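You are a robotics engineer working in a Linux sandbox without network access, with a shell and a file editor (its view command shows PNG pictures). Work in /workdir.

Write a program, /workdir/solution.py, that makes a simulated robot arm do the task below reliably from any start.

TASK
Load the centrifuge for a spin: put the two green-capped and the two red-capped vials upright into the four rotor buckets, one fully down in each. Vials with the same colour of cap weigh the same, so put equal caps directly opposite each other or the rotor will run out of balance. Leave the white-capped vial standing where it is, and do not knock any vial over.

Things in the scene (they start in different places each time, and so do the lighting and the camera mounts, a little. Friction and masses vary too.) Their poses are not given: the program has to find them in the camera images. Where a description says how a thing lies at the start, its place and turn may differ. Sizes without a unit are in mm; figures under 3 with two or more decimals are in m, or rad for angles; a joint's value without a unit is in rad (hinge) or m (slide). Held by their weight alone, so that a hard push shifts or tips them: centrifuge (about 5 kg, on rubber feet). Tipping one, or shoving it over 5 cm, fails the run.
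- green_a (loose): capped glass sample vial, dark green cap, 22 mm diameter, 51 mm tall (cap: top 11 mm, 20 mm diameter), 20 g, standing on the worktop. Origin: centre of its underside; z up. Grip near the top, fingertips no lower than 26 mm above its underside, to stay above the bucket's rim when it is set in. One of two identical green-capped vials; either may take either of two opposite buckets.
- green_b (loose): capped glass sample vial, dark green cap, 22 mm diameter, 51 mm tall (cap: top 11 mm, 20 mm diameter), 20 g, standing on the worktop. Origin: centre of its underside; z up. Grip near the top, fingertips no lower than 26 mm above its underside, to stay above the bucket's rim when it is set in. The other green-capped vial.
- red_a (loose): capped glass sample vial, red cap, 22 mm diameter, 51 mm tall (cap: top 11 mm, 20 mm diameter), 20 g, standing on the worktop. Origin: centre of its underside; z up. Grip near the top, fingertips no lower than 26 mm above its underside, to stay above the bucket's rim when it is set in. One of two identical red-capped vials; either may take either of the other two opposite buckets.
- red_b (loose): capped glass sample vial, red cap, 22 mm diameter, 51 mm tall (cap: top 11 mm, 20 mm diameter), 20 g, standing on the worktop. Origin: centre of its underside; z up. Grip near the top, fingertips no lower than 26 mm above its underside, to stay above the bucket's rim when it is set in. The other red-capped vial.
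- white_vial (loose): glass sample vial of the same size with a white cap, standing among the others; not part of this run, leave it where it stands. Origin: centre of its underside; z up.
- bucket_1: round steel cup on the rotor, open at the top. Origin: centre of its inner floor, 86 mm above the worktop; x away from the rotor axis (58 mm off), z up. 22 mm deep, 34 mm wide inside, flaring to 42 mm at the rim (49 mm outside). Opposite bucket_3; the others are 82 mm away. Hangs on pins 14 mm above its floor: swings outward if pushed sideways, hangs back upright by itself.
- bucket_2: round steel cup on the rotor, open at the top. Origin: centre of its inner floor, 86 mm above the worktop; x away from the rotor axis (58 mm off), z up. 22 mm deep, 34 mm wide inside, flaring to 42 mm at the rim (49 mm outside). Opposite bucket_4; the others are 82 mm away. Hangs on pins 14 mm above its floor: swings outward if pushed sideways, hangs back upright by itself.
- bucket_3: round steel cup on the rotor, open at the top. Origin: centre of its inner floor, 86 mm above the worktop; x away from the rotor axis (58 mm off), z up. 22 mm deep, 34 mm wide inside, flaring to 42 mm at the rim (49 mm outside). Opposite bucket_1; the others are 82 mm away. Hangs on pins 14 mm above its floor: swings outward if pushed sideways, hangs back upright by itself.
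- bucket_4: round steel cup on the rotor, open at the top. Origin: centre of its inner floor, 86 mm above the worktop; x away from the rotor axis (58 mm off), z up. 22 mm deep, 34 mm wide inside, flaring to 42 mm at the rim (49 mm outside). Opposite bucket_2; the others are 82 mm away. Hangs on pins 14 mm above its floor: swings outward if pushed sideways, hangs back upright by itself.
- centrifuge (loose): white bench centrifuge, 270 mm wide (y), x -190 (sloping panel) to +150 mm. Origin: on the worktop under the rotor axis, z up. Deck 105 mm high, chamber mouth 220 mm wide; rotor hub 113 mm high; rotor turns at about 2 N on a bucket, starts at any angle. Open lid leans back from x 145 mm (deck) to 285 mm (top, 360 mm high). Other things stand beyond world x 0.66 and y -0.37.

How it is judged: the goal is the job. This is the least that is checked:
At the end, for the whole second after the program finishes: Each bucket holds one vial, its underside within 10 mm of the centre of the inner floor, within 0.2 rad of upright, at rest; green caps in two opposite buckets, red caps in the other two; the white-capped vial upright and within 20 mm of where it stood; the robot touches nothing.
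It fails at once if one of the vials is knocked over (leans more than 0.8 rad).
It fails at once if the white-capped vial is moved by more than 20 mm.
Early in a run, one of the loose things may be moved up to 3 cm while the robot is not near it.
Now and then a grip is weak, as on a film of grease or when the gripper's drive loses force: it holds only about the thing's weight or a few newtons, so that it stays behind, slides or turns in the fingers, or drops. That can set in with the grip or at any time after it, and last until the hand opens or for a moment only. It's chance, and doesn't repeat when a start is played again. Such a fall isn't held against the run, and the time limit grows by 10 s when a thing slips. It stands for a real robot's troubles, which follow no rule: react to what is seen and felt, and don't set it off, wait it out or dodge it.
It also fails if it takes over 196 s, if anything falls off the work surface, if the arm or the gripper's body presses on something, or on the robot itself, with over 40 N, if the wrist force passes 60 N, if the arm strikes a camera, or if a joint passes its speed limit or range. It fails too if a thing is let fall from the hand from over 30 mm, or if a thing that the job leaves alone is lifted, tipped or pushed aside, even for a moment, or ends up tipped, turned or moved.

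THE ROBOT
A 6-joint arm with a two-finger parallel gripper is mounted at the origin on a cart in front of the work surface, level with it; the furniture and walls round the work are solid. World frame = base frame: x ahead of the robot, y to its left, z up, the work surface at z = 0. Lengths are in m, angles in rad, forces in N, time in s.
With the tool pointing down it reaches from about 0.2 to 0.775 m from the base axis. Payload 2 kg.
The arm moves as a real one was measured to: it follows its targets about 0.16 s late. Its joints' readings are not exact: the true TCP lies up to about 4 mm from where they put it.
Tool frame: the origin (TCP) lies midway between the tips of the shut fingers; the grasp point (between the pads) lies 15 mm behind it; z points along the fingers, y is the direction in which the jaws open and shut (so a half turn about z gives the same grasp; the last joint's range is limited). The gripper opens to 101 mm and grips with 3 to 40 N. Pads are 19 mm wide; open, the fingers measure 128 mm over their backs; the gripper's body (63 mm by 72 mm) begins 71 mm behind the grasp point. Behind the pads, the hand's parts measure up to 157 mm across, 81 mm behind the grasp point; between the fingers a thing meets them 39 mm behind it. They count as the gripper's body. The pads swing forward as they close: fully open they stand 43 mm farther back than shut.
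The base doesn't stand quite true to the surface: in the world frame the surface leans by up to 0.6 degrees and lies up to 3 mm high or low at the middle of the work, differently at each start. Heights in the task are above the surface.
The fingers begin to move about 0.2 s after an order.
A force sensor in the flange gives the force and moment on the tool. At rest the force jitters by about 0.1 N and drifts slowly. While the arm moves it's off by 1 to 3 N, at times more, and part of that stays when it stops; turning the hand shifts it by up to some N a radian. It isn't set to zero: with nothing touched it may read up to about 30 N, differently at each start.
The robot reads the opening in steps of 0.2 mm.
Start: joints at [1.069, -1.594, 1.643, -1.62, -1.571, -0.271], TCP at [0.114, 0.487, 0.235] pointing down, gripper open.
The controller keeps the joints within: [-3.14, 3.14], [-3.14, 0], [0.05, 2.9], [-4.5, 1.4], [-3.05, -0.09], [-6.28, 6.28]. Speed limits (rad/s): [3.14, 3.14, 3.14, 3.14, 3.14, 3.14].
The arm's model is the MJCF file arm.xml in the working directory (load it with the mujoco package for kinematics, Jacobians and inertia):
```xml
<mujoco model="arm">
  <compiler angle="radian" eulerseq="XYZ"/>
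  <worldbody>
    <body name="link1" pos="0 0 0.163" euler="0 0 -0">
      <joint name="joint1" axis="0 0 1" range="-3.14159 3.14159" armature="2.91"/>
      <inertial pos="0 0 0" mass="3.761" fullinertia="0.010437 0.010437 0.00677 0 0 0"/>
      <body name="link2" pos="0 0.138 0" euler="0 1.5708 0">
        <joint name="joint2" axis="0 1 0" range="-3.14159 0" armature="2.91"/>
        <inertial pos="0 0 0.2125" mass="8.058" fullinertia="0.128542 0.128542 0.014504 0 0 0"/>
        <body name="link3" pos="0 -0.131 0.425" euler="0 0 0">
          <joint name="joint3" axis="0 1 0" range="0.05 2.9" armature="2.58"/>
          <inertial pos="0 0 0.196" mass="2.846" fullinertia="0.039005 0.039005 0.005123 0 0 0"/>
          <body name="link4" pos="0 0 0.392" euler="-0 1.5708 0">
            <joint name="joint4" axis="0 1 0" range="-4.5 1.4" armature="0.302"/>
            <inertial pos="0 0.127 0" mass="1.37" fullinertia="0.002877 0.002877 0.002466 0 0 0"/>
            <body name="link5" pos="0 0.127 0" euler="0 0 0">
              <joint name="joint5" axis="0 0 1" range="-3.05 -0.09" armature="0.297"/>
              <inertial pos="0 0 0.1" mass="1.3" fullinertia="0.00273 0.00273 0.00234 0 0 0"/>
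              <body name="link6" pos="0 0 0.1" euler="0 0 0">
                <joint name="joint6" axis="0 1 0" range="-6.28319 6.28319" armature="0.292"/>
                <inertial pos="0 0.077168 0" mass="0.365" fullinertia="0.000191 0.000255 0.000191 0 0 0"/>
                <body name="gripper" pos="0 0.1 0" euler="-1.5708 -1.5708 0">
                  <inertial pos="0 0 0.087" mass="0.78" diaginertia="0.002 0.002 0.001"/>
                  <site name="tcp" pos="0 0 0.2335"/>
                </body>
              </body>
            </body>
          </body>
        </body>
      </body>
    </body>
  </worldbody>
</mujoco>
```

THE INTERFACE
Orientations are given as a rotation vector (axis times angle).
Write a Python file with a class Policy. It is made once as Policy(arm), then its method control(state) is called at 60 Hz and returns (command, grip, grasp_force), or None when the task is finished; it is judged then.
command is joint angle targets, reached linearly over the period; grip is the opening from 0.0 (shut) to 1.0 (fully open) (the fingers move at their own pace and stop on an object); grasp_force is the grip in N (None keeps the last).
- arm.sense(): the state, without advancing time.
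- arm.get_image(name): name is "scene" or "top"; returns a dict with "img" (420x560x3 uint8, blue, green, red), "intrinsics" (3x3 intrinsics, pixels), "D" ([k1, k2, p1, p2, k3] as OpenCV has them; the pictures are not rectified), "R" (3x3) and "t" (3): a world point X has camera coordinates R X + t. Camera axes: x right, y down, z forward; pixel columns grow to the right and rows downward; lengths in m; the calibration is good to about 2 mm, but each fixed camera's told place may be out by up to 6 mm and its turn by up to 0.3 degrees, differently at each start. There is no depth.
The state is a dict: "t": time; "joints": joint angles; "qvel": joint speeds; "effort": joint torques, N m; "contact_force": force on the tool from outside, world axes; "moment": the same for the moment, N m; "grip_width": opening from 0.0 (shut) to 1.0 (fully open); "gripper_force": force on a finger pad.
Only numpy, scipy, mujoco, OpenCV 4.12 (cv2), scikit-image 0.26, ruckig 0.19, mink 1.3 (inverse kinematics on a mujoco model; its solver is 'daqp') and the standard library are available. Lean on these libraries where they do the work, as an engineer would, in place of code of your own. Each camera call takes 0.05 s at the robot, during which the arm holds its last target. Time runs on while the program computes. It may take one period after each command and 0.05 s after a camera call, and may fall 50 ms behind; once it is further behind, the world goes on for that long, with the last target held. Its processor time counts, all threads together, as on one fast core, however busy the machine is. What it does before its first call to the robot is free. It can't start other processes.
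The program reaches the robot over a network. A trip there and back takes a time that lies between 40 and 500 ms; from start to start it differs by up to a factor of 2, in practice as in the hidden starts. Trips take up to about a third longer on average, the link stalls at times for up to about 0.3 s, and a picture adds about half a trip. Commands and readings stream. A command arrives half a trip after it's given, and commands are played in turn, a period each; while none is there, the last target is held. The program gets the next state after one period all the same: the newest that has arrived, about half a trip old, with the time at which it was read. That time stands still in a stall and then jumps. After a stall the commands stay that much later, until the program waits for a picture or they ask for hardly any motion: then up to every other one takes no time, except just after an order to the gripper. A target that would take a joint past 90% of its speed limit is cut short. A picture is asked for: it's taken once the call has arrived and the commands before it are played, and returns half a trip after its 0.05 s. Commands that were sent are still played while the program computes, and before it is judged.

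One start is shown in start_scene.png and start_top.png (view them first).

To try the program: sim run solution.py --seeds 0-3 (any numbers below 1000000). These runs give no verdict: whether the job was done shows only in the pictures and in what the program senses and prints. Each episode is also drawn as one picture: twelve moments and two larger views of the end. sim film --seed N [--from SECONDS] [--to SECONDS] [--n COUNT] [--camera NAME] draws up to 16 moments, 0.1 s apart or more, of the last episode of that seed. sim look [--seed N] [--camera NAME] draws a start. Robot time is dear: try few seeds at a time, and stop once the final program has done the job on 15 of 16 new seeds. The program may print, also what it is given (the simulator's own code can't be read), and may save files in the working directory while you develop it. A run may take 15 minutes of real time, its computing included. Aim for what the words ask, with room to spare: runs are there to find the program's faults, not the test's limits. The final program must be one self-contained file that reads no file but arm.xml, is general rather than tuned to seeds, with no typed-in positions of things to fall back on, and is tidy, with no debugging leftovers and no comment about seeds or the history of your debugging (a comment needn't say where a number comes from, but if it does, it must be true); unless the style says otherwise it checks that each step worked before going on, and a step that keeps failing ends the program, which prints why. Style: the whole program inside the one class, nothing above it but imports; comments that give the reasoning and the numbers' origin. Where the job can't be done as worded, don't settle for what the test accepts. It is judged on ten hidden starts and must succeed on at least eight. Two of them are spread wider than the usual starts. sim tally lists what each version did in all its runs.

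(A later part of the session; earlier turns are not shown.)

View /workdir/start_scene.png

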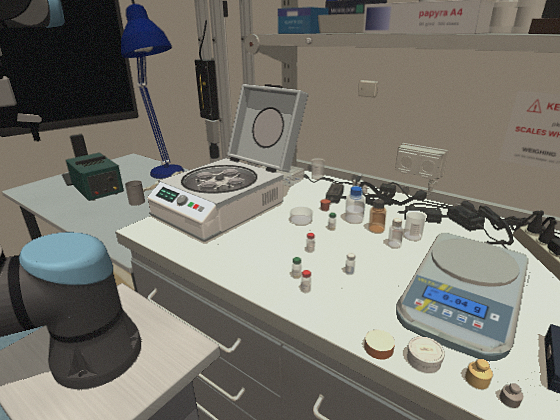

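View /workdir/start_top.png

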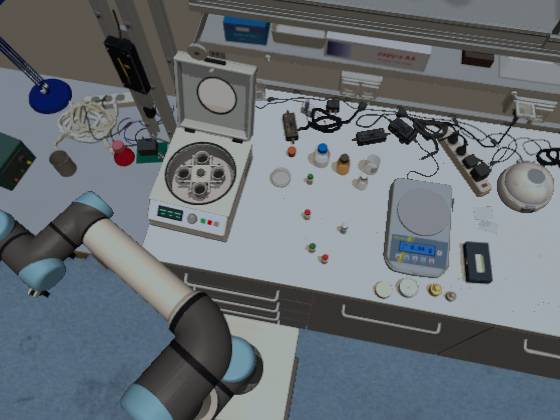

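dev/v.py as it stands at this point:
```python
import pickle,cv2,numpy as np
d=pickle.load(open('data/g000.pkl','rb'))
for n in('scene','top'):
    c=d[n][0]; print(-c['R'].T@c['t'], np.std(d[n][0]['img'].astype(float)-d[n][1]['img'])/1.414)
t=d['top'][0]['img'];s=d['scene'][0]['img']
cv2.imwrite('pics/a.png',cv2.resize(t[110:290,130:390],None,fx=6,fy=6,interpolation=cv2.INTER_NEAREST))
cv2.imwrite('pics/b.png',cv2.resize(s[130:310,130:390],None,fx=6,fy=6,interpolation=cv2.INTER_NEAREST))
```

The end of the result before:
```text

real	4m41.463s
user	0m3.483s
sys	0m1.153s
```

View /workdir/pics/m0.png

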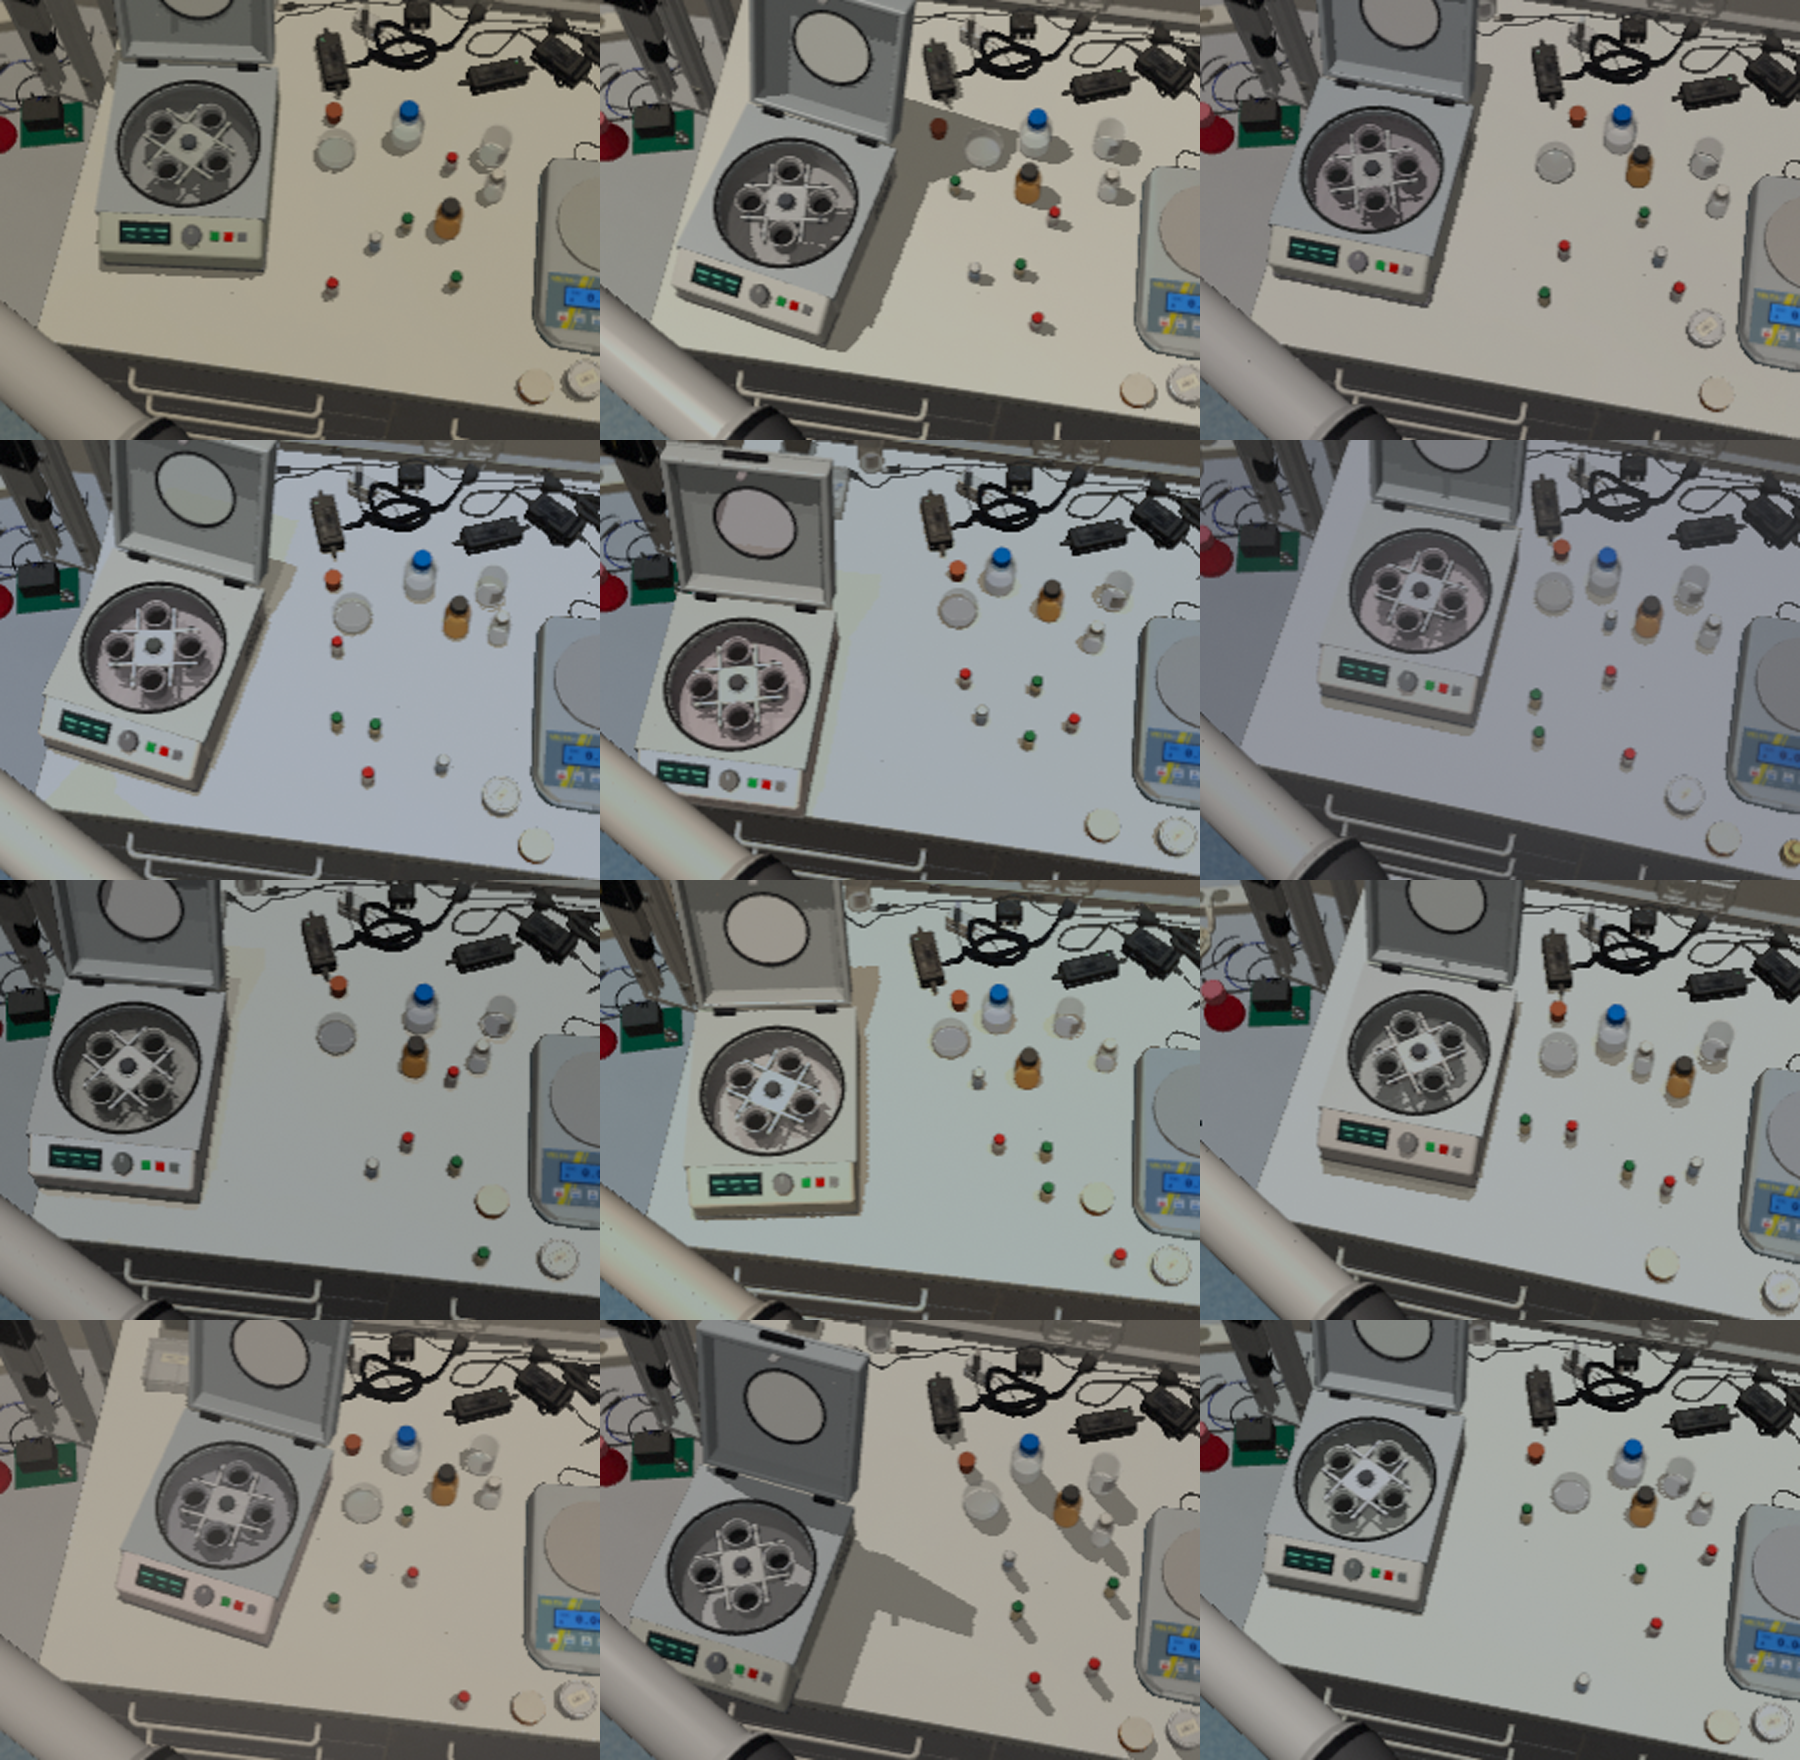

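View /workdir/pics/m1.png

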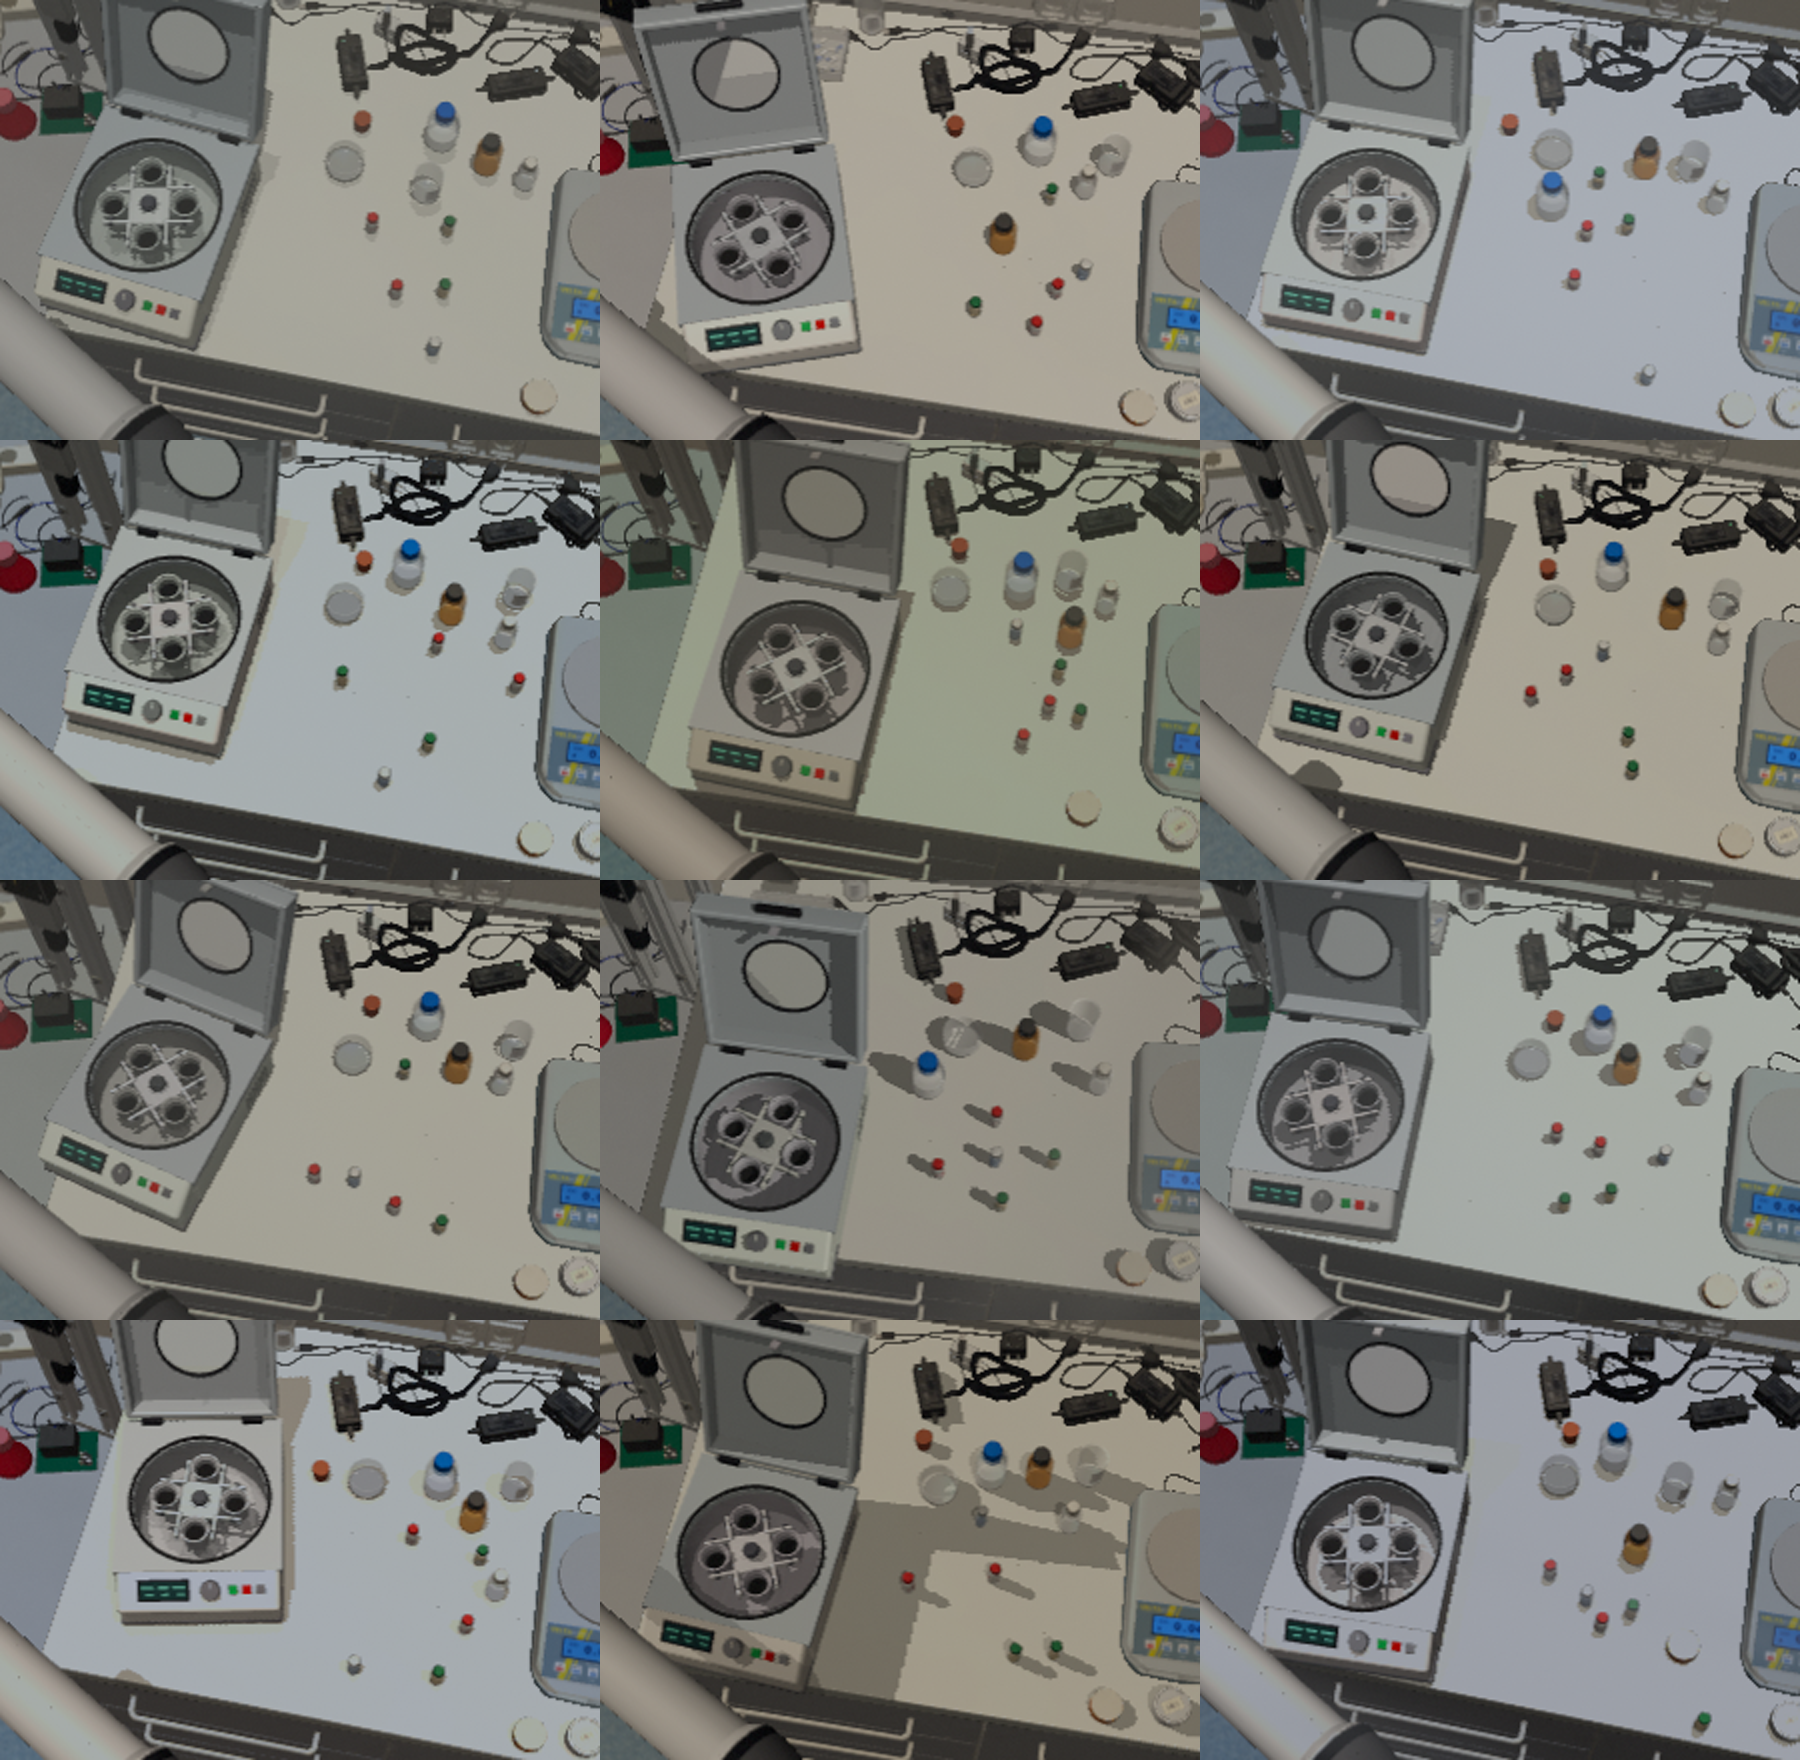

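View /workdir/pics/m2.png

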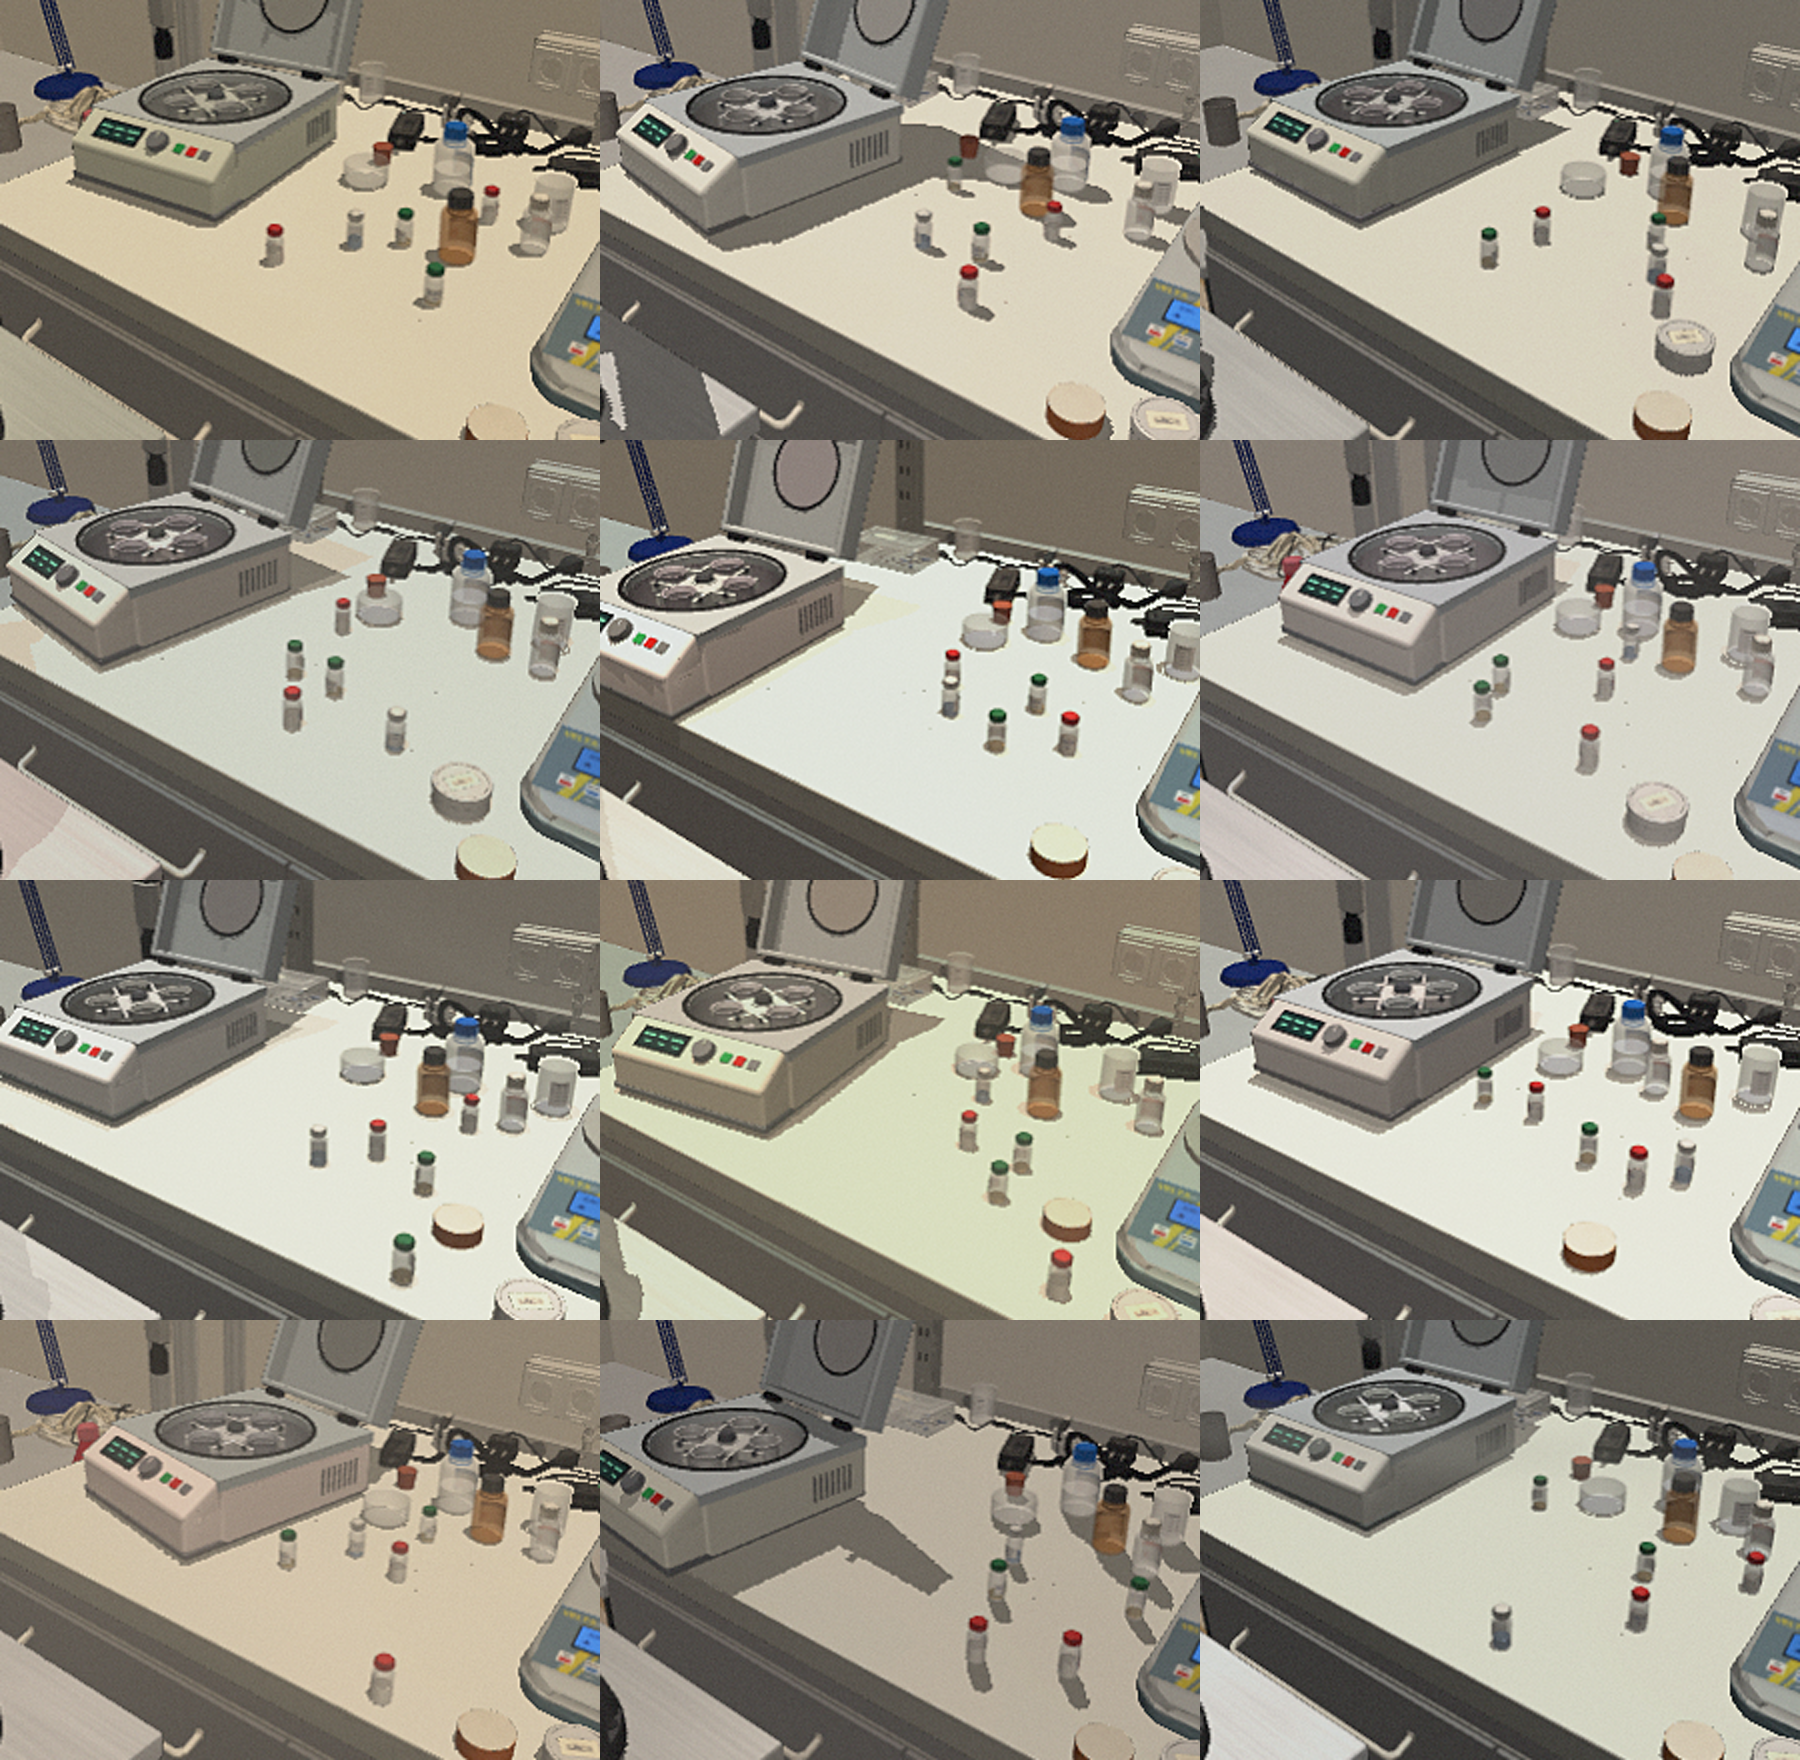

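```bash
cd /workdir; cat > dev/probe.py <<'E'
import numpy as np, pickle, os, mujoco
from scipy.spatial.transform import Rotation as Rot
class Policy:
    def __init__(s, arm):
        s.arm=arm; s.m=mujoco.MjModel.from_xml_path('arm.xml'); s.d=mujoco.MjData(s.m); s.g=None; s.grip=1.; s.log=[]; s.shots=[]
    def fk(s,q):
        s.d.qpos[:]=q; mujoco.mj_kinematics(s.m,s.d); mujoco.mj_comPos(s.m,s.d)
        return s.d.site_xpos[0].copy(), s.d.site_xmat[0].reshape(3,3).copy()
    def ik(s,p,R,q):
        q=q.copy(); J=np.zeros((6,6))
        for _ in range(4):
            a,b=s.fk(q); mujoco.mj_jacSite(s.m,s.d,J[:3],J[3:],0)
            q+=np.linalg.solve(J,np.r_[p-a,Rot.from_matrix(R@b.T).as_rotvec()])
        return q
    def R(s,yaw):
        y=np.array([np.cos(yaw),np.sin(yaw),0]); z=np.array([0,0,-1.]); return np.c_[np.cross(y,z),y,z]
    def move(s,p,yaw,T):
        p=np.array(p);n=int(T*60)
        for i in range(1,n+1):
            u=i/n;u=u**3*(10-15*u+6*u*u)
            s.q=s.ik(s.p+(p-s.p)*u,s.R(s.yaw+(yaw-s.yaw)*u),s.q); yield
        s.p,s.yaw=p,yaw
        for i in range(45): yield
    def shot(s):
        d={n:s.arm.get_image(n) for n in('scene','top')}; d['st']=s.arm.sense(); d['p']=s.p; d['yaw']=s.yaw; d['fk']=s.fk(d['st']['joints']); s.shots.append(d)
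        print(d['st']['t'],s.p,d['fk'][0].round(4),d['st']['grip_width'],d['st']['contact_force'].round(2),s.q.round(2))
    def run(s):
        s.q=s.st['joints'].copy(); s.p,R=s.fk(s.q); s.yaw=np.arctan2(R[1,1],R[0,1]); print(s.yaw,R.round(2))
        s.shot(); s.grip=0
        b=s.yaw+((np.radians(130)-s.yaw+np.pi/2)%np.pi-np.pi/2)
        yield from s.move([.25,.25,.22],b,1.5); s.shot()
        yield from s.move([.42,-.05,.17],b,1.5); s.shot()
        yield from s.move([.42,-.05,.17],b-np.pi/2,1.5); s.shot()
        yield from s.move([.42,-.2,.17],b,1.5); s.shot()
        s.grip=.42
        yield from s.move([.42,-.2,.17],b,.5); s.shot()
        s.grip=1
        yield from s.move([.42,-.2,.17],b,.5); s.shot()
        s.grip=0
        yield from s.move([.55,.05,.18],b,1.5); s.shot()
        yield from s.move([.5,.22,.17],b,1.5); s.shot()
        pickle.dump((s.shots,s.log),open('data/probe.pkl','wb'))
    def control(s, st):
        s.st=st
        if s.g is None: s.g=s.run()
        try: next(s.g)
        except StopIteration: return None
        s.log.append((st,s.q.copy(),s.grip))
        return s.q,s.grip,10
E
time sim run dev/probe.py --seeds 0-0; cat > dev/v.py <<'E'
import pickle,cv2,numpy as np
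S,L=pickle.load(open('data/probe.pkl','rb'))
def pr(c,X): return cv2.projectPoints(np.array(X,float).reshape(-1,3),cv2.Rodrigues(c['R'])[0],c['t'],c['intrinsics'],c['D'])[0].reshape(-1,2)
for n in('scene','top'):
    cv2.imwrite(f'pics/full_{n}.png',np.vstack([np.hstack([S[3*i+j][n]['img'] for j in range(3)]) for i in range(3)]))
    T=[]
    for d in S[1:]:
        u=pr(d[n],d['fk'][0])[0]; x,y=np.round(u).astype(int)
        im=cv2.copyMakeBorder(d[n]['img'],100,100,100,100,0)[y+30:y+130,x+62:x+138]
        if n=='top': im=cv2.copyMakeBorder(d[n]['img'],100,100,100,100,0)[y+50:y+150,x+62:x+138]
        im=cv2.resize(im,None,fx=6,fy=6,interpolation=cv2.INTER_NEAREST)
        cv2.circle(im,(int((u[0]-x+38.5)*6),int((u[1]-y+(70.5 if n=='scene' else 50.5))*6)),3,(0,0,255),-1);T.append(im)
    cv2.imwrite(f'pics/z_{n}.png',np.vstack([np.hstack(T[:4]),np.hstack(T[4:])]))
E
python dev/v.py
```

View /workdir/pics/z_scene.png

View /workdir/pics/full_top.png

View /workdir/pics/full_scene.png

```text
seed 0: ran (24.79 s)
  peaks (forces smoothed over 0.04 s; joint_speed as a share of its limit): {'wrist_N': 0.97, 'joint_speed': 0.7}
  printed:
    -0.23078865350724698 [[ 0.23  0.97 -0.  ]
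     [ 0.97 -0.23 -0.  ]
     [-0.    0.   -1.  ]]
    0.7 [0.11436657 0.4867326  0.23498283] [0.1144 0.4867 0.235 ] 0.9997619047619049 [ 2.44  4.93 -8.25] [ 1.07 -1.59  1.64 -1.62 -1.57 -0.27]
    3.75 [0.25 0.25 0.22] [0.25 0.25 0.22] -0.0 [ 7.52  2.68 -8.84] [ 0.4  -1.97  1.97 -1.57 -1.57 -0.3 ]
    6.8417 [ 0.42 -0.05  0.17] [ 0.42 -0.05  0.17] -0.0 [ 7.07  2.88 -8.5 ] [-0.44 -1.77  1.96 -1.77 -1.57 -1.14]
    9.9083 [ 0.42 -0.05  0.17] [ 0.42 -0.05  0.17] -0.0 [ 6.5  -9.5  -8.42] [-0.44 -1.77  1.96 -1.77 -1.57  0.43]
    12.9917 [ 0.42 -0.2   0.17] [ 0.42 -0.2   0.17] -0.0 [ 7.73  2.68 -8.08] [-0.74 -1.66  1.87 -1.78 -1.57 -1.43]
    15.0583 [ 0.42 -0.2   0.17] [ 0.42 -0.2   0.17] 0.41892857142857143 [ 7.62  3.28 -8.62] [-0.74 -1.66  1.87 -1.78 -1.57 -1.43]
    17.2417 [ 0.42 -0.2   0.17] [ 0.42 -0.2   0.17] 0.9997619047619049 [ 7.77  2.92 -8.36] [-0.74 -1.66  1.87 -1.78 -1.57 -1.43]
    20.3083 [0.55 0.05 0.18] [0.55 0.05 0.18] -0.0 [ 7.06  2.81 -8.37] [-0.15 -1.45  1.64 -1.75 -1.57 -0.85]
    23.375 [0.5  0.22 0.17] [0.5  0.22 0.17] -0.0 [ 7.31  2.72 -8.62] [ 0.17 -1.46  1.67 -1.78 -1.57 -0.53]
seed 0 drawn, picture: /workdir/pics/film_2_0.png
1 run

real	1m56.359s
user	0m0.084s
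sys	0m0.016s
```

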